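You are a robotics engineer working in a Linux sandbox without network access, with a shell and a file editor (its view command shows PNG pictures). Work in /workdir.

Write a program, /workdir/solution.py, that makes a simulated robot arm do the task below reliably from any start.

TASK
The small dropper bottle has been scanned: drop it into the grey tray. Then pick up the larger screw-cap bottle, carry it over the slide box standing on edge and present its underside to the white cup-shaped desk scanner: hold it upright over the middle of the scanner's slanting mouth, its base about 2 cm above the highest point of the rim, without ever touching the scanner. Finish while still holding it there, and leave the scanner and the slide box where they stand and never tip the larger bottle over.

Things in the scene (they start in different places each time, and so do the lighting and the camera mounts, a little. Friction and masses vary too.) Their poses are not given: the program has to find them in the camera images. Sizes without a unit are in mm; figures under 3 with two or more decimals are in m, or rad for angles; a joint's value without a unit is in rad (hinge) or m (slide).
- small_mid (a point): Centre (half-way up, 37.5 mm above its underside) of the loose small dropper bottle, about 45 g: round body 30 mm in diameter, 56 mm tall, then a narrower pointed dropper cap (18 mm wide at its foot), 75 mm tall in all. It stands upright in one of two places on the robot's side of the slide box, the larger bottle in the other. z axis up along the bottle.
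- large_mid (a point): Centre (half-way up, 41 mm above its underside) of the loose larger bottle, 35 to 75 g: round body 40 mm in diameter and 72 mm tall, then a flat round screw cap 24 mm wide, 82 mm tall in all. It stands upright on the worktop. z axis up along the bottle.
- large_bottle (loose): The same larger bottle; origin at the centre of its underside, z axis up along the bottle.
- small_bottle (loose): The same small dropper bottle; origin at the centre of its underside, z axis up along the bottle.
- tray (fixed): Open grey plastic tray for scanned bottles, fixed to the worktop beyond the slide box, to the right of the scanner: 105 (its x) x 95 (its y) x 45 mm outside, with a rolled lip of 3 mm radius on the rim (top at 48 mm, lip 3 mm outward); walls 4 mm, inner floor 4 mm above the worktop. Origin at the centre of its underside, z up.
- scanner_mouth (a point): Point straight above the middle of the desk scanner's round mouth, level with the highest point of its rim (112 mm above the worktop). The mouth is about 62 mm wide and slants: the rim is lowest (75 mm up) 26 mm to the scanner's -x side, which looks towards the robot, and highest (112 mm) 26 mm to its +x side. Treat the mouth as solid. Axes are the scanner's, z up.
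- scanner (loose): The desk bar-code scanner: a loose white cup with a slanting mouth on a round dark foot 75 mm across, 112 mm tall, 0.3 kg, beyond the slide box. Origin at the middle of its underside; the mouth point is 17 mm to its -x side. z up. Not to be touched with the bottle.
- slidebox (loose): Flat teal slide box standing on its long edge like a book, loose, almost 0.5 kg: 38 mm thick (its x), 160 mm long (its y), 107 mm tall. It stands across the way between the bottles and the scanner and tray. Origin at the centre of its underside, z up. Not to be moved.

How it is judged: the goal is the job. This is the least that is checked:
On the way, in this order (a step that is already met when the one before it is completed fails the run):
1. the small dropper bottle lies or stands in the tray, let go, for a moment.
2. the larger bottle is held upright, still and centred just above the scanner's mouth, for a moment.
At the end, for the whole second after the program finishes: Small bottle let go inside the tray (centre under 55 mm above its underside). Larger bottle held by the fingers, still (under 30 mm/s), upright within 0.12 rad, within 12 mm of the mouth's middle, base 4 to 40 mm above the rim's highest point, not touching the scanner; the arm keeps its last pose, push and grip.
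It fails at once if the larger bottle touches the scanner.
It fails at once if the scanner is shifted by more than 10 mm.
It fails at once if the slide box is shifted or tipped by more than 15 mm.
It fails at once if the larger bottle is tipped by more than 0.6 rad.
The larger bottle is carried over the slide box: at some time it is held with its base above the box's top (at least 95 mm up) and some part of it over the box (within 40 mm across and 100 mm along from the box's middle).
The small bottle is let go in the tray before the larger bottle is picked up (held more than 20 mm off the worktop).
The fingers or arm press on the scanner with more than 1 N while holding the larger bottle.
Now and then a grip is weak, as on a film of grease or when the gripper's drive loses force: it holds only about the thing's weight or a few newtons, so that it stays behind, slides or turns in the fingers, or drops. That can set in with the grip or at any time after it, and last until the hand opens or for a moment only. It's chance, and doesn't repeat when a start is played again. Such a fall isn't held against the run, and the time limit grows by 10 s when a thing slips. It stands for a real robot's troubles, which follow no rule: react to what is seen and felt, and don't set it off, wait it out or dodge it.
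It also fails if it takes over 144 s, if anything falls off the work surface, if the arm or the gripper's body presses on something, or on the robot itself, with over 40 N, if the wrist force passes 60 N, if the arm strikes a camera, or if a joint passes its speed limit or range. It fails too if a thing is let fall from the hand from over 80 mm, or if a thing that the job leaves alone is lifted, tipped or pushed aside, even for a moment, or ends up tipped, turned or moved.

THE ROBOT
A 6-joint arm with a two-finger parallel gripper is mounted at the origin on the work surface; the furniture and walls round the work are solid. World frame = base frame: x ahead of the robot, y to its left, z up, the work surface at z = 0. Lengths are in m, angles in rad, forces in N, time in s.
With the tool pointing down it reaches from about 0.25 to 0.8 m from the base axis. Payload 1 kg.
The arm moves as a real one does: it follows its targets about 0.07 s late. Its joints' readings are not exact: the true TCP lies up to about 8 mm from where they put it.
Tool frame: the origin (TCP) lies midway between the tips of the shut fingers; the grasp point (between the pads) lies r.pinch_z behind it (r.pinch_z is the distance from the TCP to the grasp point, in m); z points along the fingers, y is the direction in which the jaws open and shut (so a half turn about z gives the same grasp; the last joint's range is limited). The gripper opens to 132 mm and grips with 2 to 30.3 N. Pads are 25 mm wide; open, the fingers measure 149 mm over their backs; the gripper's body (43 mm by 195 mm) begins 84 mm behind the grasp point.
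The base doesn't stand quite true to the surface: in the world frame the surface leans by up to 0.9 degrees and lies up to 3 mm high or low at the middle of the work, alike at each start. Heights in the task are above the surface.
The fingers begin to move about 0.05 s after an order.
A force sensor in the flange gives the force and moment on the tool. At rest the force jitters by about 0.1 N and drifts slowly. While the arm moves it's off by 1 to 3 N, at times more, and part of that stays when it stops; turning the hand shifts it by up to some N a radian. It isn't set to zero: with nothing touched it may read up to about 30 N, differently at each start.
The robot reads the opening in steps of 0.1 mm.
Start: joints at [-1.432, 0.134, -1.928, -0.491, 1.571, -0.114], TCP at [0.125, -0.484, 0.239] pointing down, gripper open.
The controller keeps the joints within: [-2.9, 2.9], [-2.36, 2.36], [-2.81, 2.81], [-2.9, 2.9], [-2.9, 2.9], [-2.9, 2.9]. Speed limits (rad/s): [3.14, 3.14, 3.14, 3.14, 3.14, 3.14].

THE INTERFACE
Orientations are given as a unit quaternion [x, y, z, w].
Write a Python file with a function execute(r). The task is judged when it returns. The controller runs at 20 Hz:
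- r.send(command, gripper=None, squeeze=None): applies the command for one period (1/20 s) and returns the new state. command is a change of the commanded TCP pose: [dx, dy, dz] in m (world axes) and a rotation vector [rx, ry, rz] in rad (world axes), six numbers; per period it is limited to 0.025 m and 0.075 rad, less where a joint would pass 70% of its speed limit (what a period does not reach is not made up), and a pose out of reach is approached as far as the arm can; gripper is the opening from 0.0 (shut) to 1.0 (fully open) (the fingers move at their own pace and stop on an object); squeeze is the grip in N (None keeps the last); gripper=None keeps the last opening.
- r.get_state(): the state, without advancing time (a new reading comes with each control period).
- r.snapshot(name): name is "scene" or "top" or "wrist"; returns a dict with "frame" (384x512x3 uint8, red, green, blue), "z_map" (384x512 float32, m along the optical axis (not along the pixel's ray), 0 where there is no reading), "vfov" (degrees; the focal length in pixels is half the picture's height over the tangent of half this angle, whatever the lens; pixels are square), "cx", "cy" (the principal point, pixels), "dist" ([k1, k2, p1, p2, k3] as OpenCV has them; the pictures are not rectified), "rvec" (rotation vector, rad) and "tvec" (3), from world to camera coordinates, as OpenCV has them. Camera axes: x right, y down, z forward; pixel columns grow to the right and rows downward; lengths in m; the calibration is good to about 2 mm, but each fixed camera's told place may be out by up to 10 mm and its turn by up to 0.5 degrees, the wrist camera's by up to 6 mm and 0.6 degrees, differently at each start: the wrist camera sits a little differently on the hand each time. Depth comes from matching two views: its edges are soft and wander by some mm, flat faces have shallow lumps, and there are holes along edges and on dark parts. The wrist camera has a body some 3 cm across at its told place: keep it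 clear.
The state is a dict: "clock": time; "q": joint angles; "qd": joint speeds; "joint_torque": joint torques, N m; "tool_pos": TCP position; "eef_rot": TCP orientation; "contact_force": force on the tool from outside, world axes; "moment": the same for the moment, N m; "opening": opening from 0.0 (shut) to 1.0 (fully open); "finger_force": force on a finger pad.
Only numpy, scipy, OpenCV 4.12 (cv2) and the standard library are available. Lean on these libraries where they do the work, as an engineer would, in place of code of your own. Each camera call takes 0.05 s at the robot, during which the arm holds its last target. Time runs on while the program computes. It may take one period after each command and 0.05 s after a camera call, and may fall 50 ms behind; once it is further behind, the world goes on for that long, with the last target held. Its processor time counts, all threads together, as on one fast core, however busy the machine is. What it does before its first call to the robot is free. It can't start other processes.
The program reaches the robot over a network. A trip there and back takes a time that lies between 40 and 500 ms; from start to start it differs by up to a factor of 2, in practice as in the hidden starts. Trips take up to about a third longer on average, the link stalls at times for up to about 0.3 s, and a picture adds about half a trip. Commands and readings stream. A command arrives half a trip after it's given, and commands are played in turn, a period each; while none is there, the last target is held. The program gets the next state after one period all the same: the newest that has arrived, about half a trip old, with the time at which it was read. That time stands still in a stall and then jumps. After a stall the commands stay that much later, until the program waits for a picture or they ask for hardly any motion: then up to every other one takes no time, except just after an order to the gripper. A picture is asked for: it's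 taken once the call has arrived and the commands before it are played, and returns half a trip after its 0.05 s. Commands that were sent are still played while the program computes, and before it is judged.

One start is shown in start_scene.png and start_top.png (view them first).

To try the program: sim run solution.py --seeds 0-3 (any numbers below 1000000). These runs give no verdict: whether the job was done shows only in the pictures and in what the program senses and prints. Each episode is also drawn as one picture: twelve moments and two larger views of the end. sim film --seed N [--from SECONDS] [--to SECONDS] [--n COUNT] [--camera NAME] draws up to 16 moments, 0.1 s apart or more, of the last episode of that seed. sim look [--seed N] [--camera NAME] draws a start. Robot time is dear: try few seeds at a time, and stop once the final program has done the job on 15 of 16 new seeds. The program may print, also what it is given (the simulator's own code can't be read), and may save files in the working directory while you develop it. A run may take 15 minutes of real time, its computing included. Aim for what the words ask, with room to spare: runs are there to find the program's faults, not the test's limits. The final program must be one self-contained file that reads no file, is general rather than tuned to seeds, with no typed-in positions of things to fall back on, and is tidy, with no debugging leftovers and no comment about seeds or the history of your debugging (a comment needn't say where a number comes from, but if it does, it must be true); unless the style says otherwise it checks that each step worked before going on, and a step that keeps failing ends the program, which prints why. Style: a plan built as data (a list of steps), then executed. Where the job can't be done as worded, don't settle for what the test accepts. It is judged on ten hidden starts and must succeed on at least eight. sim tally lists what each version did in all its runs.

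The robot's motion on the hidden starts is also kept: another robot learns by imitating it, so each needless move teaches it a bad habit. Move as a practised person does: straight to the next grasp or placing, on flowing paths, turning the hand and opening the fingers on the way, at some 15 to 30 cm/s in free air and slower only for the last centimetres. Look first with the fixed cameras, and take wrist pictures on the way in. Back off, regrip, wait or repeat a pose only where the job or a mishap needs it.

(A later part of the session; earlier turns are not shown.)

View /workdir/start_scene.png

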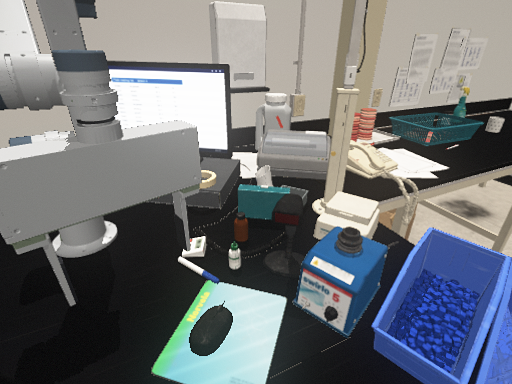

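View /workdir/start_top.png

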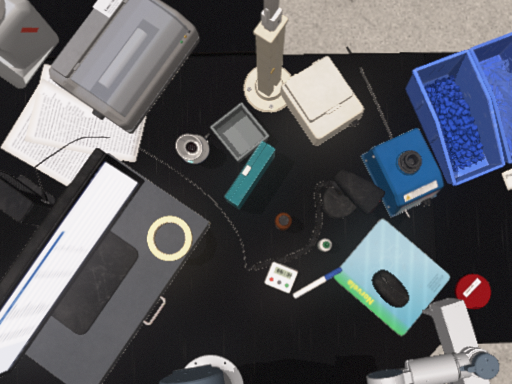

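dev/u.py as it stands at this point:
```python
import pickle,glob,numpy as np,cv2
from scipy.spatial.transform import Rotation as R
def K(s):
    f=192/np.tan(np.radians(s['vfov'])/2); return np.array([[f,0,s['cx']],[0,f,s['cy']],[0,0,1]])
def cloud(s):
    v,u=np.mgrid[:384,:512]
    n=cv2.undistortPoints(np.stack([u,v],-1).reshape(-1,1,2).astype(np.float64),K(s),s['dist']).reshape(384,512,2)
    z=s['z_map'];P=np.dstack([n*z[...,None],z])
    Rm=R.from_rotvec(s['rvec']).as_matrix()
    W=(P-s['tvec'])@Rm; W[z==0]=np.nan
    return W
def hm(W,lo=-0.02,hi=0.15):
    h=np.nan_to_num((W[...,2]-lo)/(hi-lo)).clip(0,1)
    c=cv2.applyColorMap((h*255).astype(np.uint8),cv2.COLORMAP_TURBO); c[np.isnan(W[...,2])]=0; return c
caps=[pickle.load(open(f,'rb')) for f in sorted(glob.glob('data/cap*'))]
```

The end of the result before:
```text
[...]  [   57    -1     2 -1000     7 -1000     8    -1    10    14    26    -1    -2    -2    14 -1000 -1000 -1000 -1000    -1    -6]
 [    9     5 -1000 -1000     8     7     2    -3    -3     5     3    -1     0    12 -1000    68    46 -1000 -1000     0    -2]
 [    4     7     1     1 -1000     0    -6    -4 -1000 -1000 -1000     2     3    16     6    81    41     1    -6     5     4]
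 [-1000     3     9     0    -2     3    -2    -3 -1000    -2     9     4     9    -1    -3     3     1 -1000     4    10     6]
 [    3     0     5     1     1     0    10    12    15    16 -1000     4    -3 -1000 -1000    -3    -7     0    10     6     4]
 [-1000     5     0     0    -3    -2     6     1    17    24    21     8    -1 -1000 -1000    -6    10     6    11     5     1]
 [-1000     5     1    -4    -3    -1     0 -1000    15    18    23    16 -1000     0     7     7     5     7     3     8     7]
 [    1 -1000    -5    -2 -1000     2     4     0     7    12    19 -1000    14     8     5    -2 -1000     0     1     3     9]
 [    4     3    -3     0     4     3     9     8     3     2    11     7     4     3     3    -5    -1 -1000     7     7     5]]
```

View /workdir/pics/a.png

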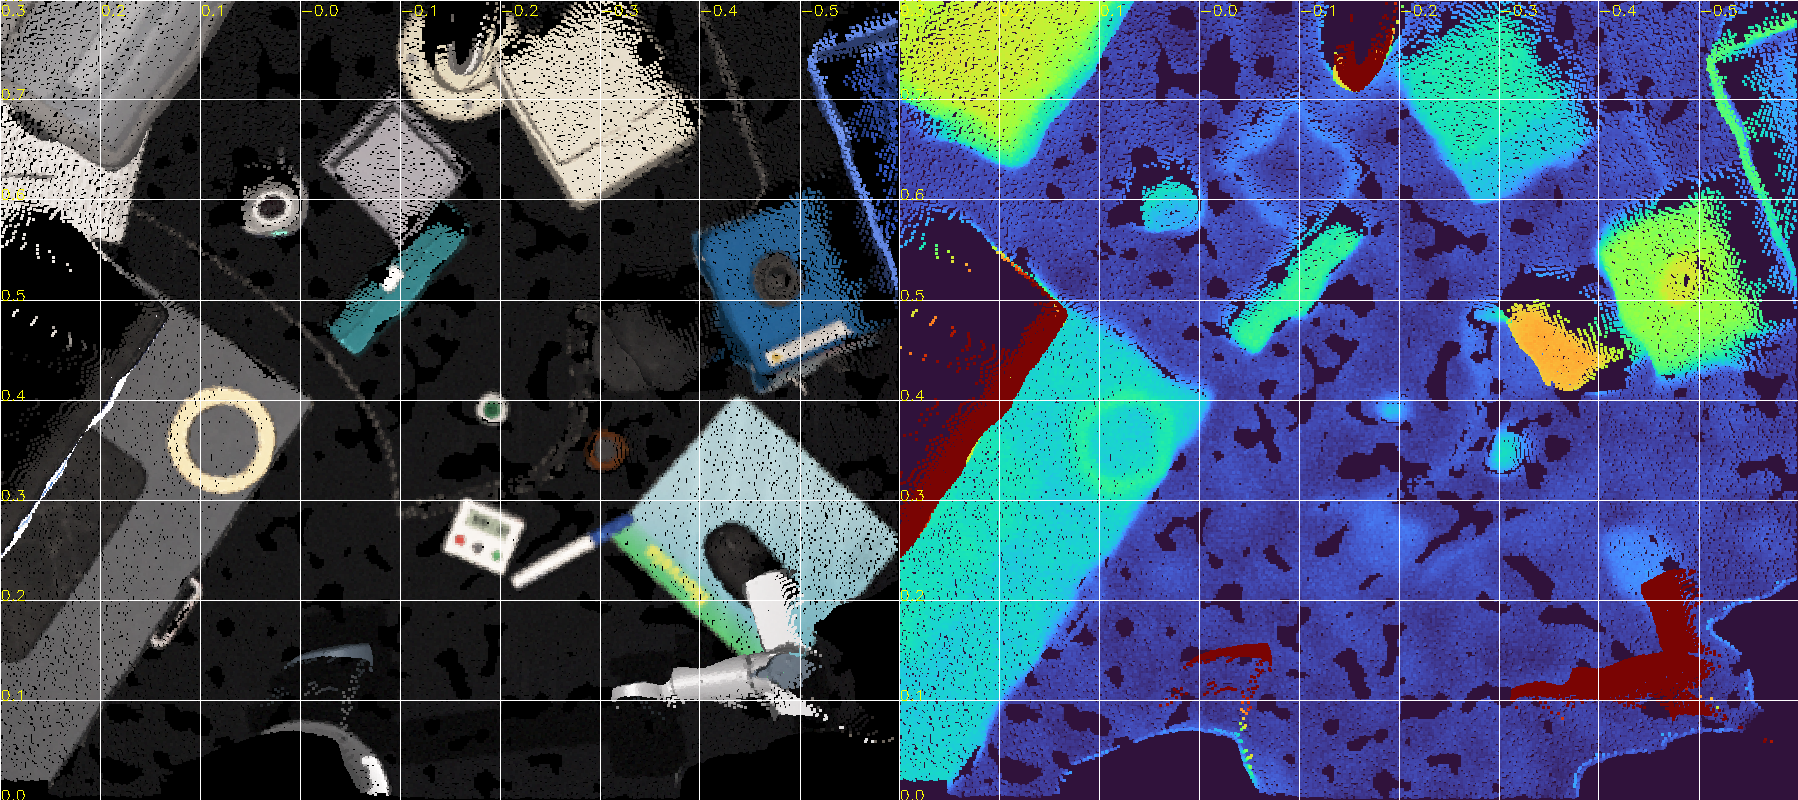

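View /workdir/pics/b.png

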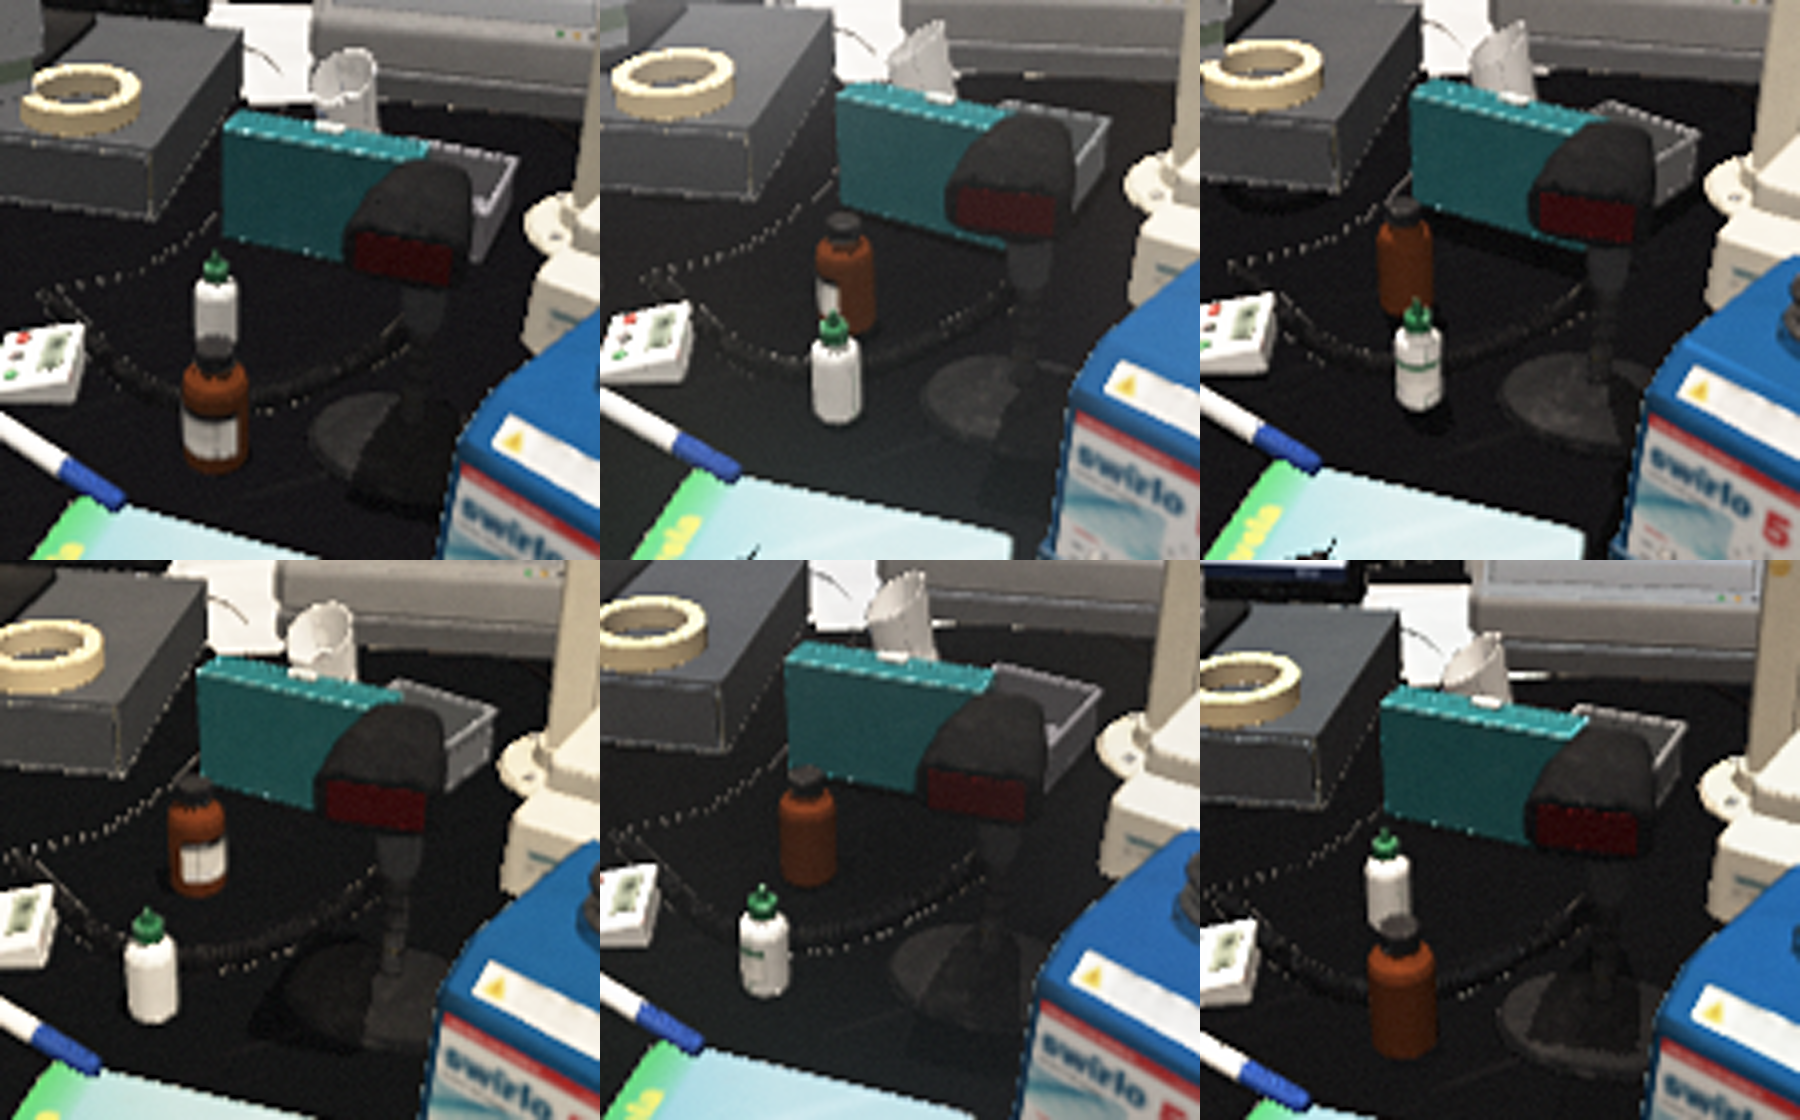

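```bash
cd /workdir; cat > dev/v3.py <<'E'
from u import *
rows=[]
for d in caps:
    s=d['top'];f=s['frame'][85:265,165:355];hsv=cv2.cvtColor(f,cv2.COLOR_RGB2HSV)
    h,sa,v=[hsv[...,i].astype(int) for i in range(3)]
    m=np.zeros_like(f)
    m[(sa<50)&(v>55)]=(120,120,120)
    m[(sa<50)&(v>150)]=(255,255,255)
    m[(h>=80)&(h<=98)&(sa>90)&(v>45)]=(200,200,0)
    m[(h>=55)&(h<80)&(sa>70)&(v>40)]=(0,200,0)
    m[(h>=2)&(h<=20)&(sa>120)&(v>35)]=(0,100,255)
    rows.append(cv2.resize(np.hstack([f[...,::-1],m]),None,fx=2.6,fy=2.6,interpolation=cv2.INTER_NEAREST))
cv2.imwrite('pics/a.png',np.vstack([np.hstack(rows[i:i+2]) for i in(0,2,4)]))
# fingers
ims=[]
for d in caps:
    s=d['wrist'];W=cloud(s);T=R.from_quat(d['state']['eef_rot']).as_matrix();P=((W-d['state']['tool_pos'])@T).reshape(-1,3)
    P=P[np.isfinite(P[:,0])];P=P[P[:,2]<.03]*1000
    im=np.zeros((400,1300,3),np.uint8)
    for p in P:
        cv2.circle(im,(int(400+p[1]*4),int(320+p[2]*4)),0,(255,255,255))
        cv2.circle(im,(int((900 if p[1]<0 else 1150)+p[0]*4),int(320+p[2]*4)),0,(0,255,255))
    for x in(400-264,400+264,900,1150):cv2.line(im,(x,0),(x,400),(0,0,255))
    cv2.line(im,(0,320),(1300,320),(0,0,255));ims.append(im[60:])
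cv2.imwrite('pics/b.png',np.vstack(ims[:5]))
E
PYTHONPATH=dev python3 dev/v3.py
```

View /workdir/pics/a.png

View /workdir/pics/b.png

```text
Traceback (most recent call last):
  File "/workdir/dev/v3.py", line 1, in <module>
    from u import *
  File "/workdir/dev/u.py", line 1, in <module>
    import pickle,glob,numpy as np,cv2
ModuleNotFoundError: No module named 'cv2'
```

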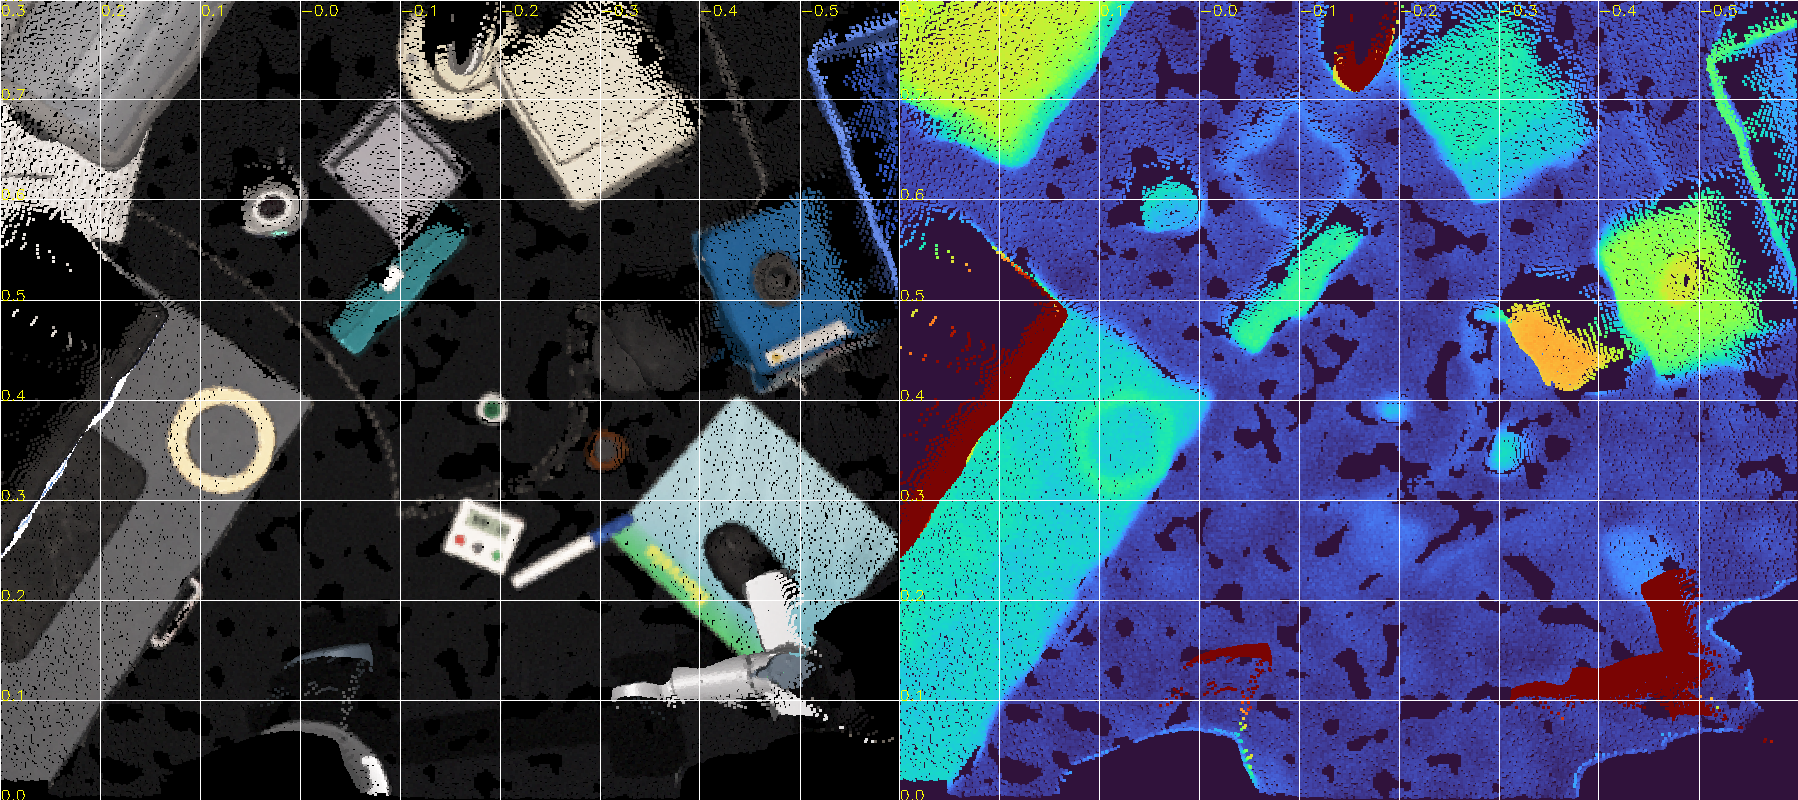

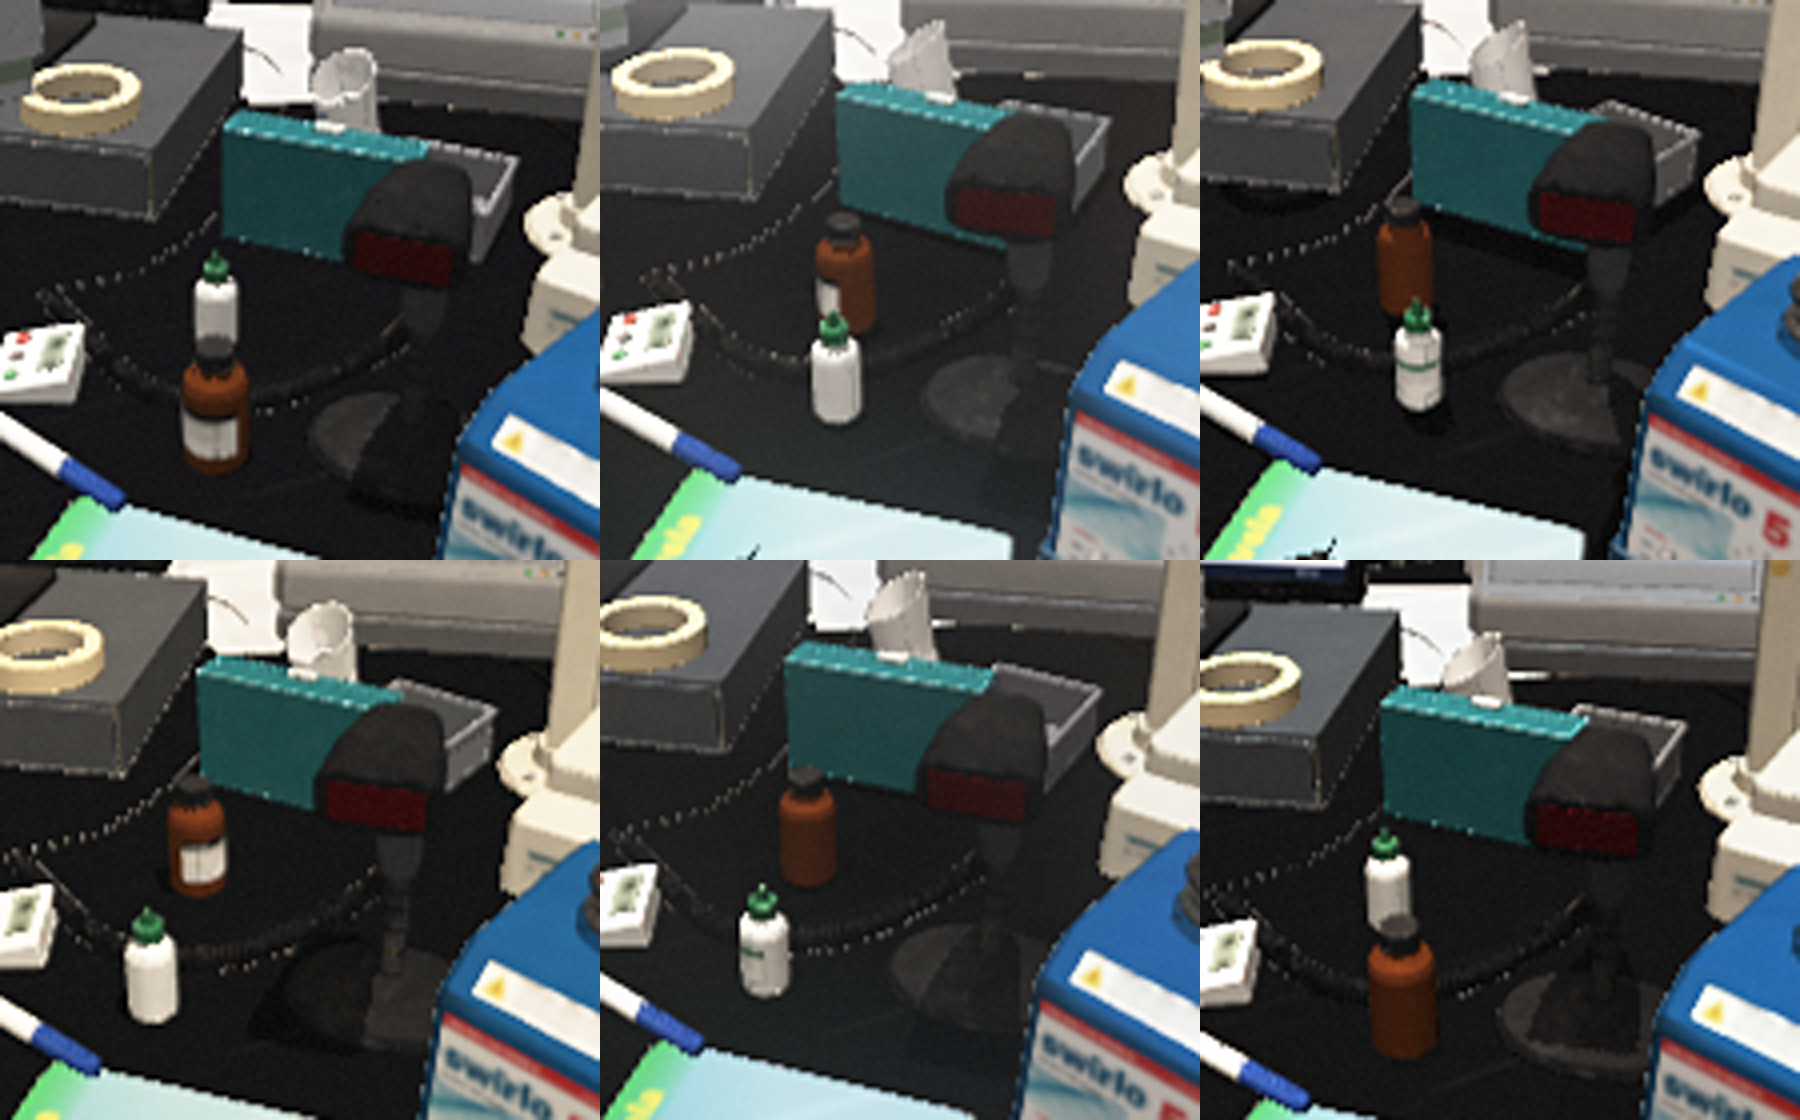

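```bash
cd /workdir; python3 dev/v3.py
```

View /workdir/pics/a.png

View /workdir/pics/b.png

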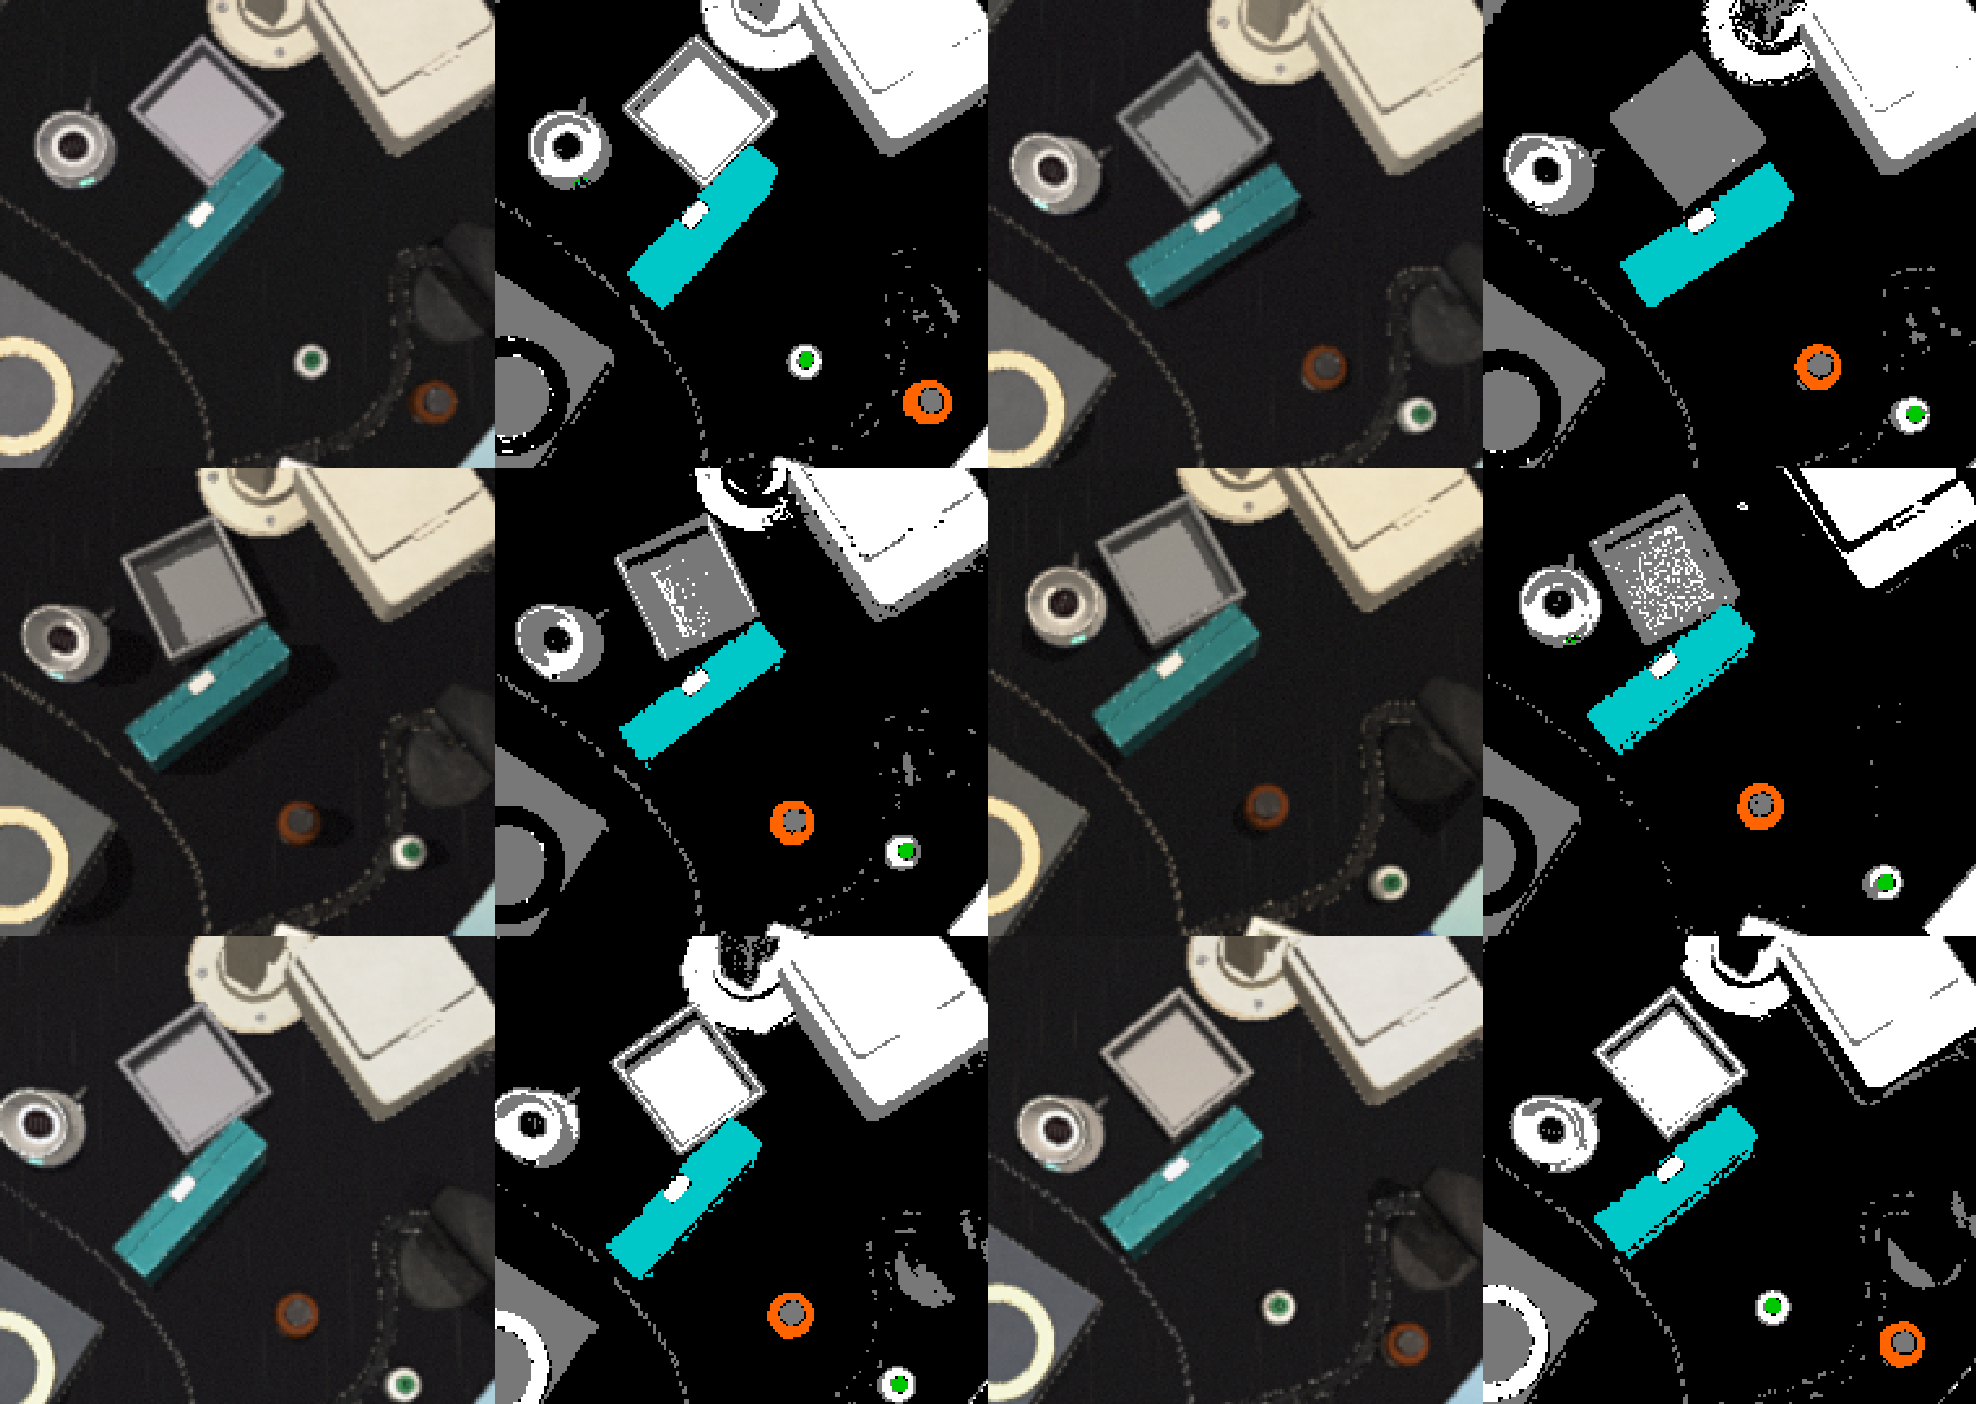

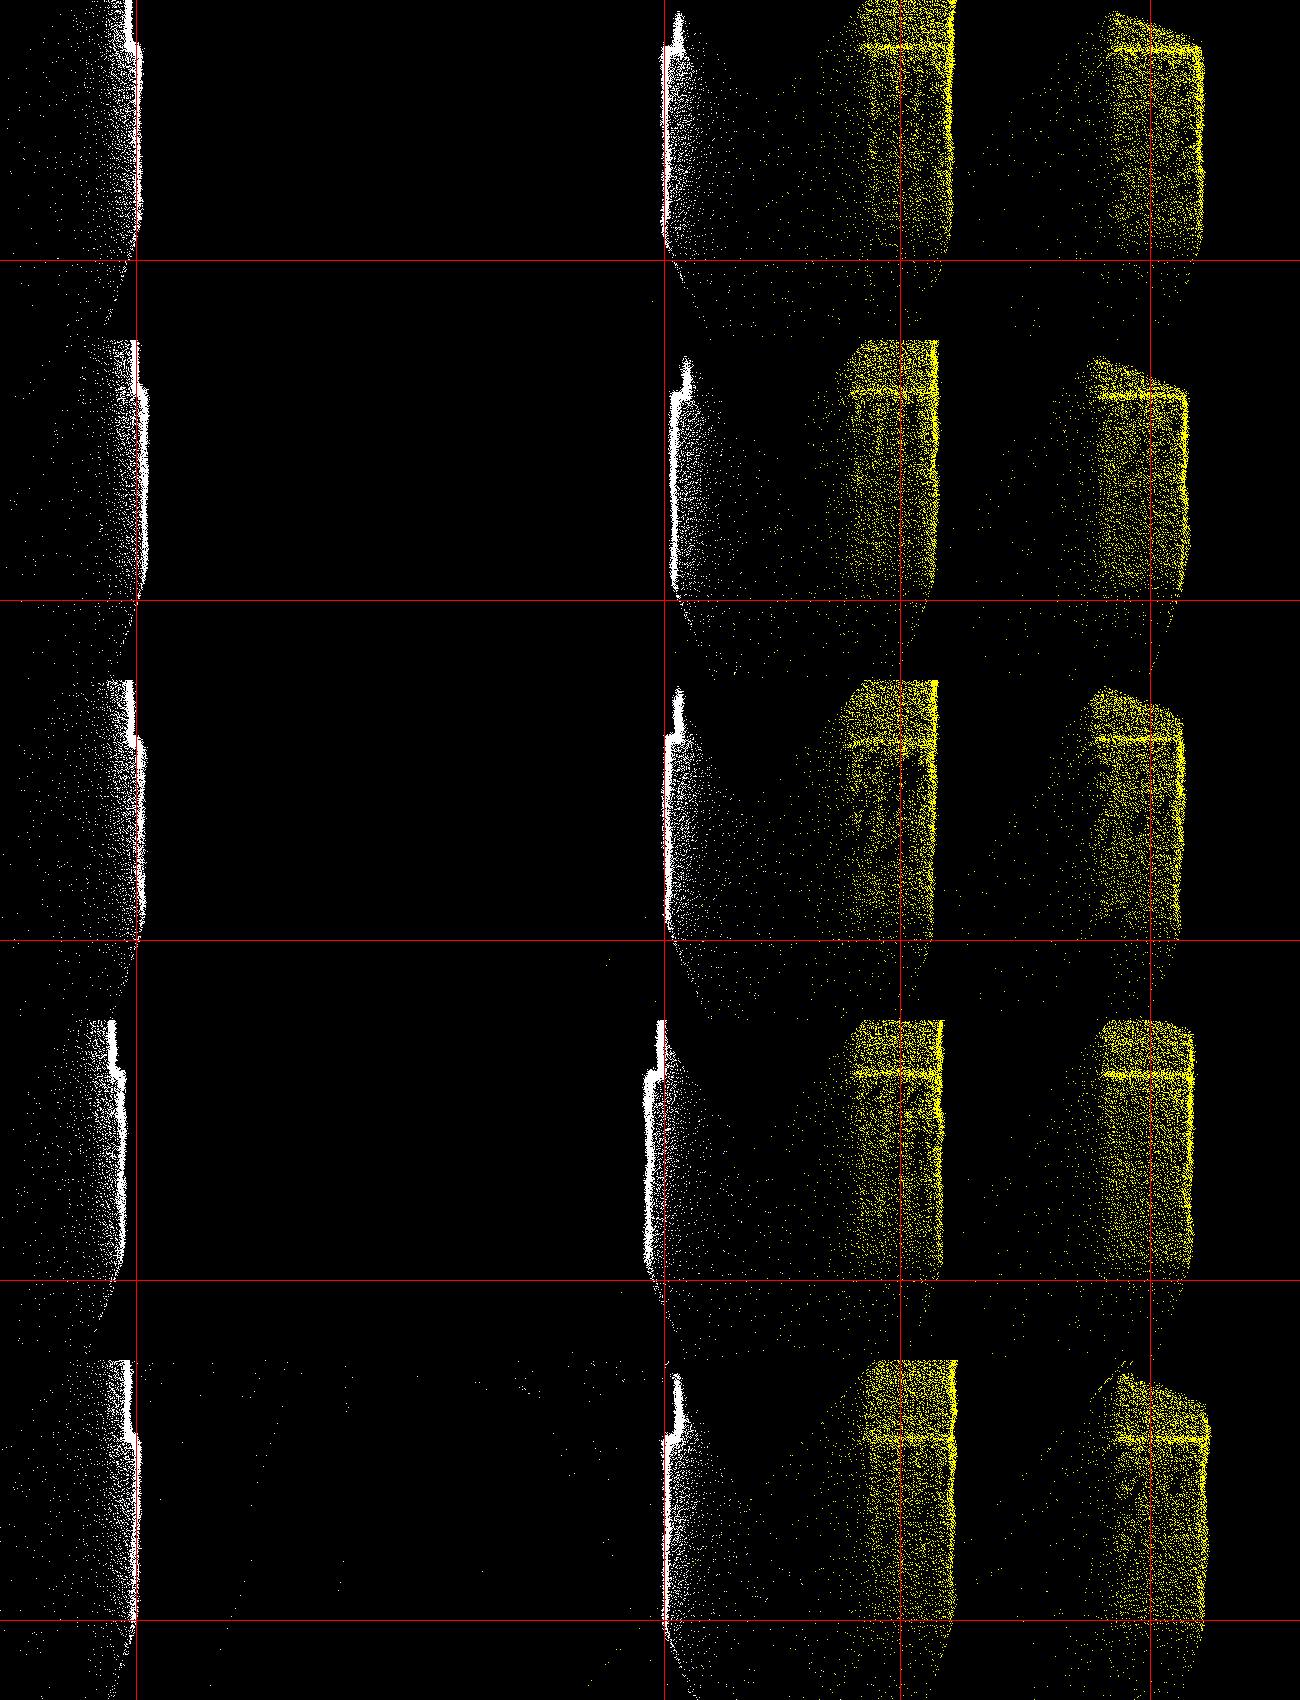

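```bash
cd /workdir; cat > dev/fly.py <<'E'
import pickle, time, numpy as np
from scipy.spatial.transform import Rotation as R, Slerp
def ori(yaw,tilt): return R.from_euler('ZYX',[np.radians(yaw),-np.radians(tilt),np.pi])
def execute(r):
    s=r.get_state(); P=[s['tool_pos'].copy(),R.from_quat(s['eef_rot'])]; log=[];pics=[]
    def go(p,o,T,g=None):
        p=np.array(p);p0=P[0].copy();sl=Slerp([0,1],R.concatenate([P[1],o]));n=int(T*20)
        for i in range(1,n+1):
            t=i/n;t=t**3*(10-15*t+6*t*t);q=p0+(p-p0)*t;oo=sl(t)
            st=r.send(np.r_[q-P[0],(oo*P[1].inv()).as_rotvec()],gripper=g);P[:]=q,oo;log.append((q,oo.as_quat(),st))
    def look(n='wrist'):
        s=r.snapshot(n);st=r.get_state();pics.append((n,s,st));print(st['clock'],(st['tool_pos']-P[0]).round(4),(R.from_quat(st['eef_rot'])*P[1].inv()).as_rotvec().round(4),st['q'].round(2),st['opening'])
    look('top')
    go([.33,-.29,.13],ori(-45,20),2.2,.5);look()
    go([.385,-.19,.13],ori(-30,0),1.2);look();look('top')
    go([.45,-.15,.19],ori(0,0),1.2)
    go([.62,-.09,.17],ori(0,20),1.4);look()
    go([.53,-.01,.19],ori(30,20),1.4);look()
    go([.53,-.01,.19],ori(30,0),1.,.3);look()
    go([.58,.03,.17],ori(30,0),1.);look();look('scene')
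    pickle.dump((log,pics),open('data/fly.pkl','wb'))
E
sim run dev/fly.py --seeds 0
cat > dev/v4.py <<'E'
from u import *
log,pics=pickle.load(open('data/fly.pkl','rb'))
ims=[np.hstack([s['frame'][...,::-1],hm(cloud(s))]) for n,s,st in pics[1:]]
cv2.imwrite('pics/a.png',np.vstack([np.hstack(ims[i:i+2]) for i in range(0,8,2)]))
print([round(l[2]['opening'],2) for l in log[:40]])
E
python3 dev/v4.py; ls pics
```

View /workdir/pics/a.png

```text
seed 0: ran (15.62 s)
  peaks (forces smoothed over 0.04 s; joint_speed as a share of its limit): {'wrist_N': 0.64, 'joint_speed': 0.35}
  printed:
    0.3833 [ 0.     -0.      0.0001] [-0.0001 -0.     -0.    ] [-1.43  0.13 -1.93 -0.49  1.57 -0.11] 1.0002883156297422
    3.1333 [ 0.0002 -0.0005  0.0011] [-0.0022 -0.0021  0.0001] [-0.86  0.32 -2.51 -1.61  1.6  -0.07] 0.49959028831562974
    4.9 [-0.0007  0.0003 -0.0006] [0.     0.0013 0.0004] [-0.59  0.18 -2.3  -0.91  1.57 -0.07] 0.49959028831562974
    5.4083 [ 0.0001 -0.      0.0004] [-0.0009 -0.001   0.0004] [-0.59  0.18 -2.3  -0.91  1.57 -0.07] 0.49959028831562974
    8.5583 [-0.     -0.0002  0.0009] [-0.0003 -0.0018  0.0001] [-0.27  0.52 -1.88 -1.17  1.66 -0.25] 0.49959028831562974
    10.5417 [ 0.0004 -0.0003  0.0004] [ 0.0005 -0.0017 -0.0001] [-0.22  0.27 -2.15 -1.11  1.81 -0.71] 0.49959028831562974
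    12.0667 [-0.0008  0.0002  0.0006] [ 0.001  -0.0012  0.001 ] [-0.13  0.28 -1.91 -0.62  1.57 -0.65] 0.3001972685887708
    13.625 [ 0.0003 -0.      0.0005] [ 0.0006 -0.0024  0.0003] [-0.05  0.44 -1.76 -0.63  1.57 -0.57] 0.3001972685887708
    14.1667 [ 0.0001 -0.      0.0003] [ 0.0006 -0.0011  0.0003] [-0.05  0.44 -1.76 -0.63  1.57 -0.57] 0.3001972685887708
seed 0 drawn, picture: /workdir/pics/film_7_0.png
1 run
[1.0, 1.0, 1.0, 1.0, 1.0, 1.0, 1.0, 0.99, 0.94, 0.87, 0.77, 0.7, 0.59, 0.54, 0.51, 0.5, 0.5, 0.5, 0.5, 0.5, 0.5, 0.5, 0.5, 0.5, 0.5, 0.5, 0.5, 0.5, 0.5, 0.5, 0.5, 0.5, 0.5, 0.5, 0.5, 0.5, 0.5, 0.5, 0.5, 0.5]
a.png
b.png
film_7_0.png
```

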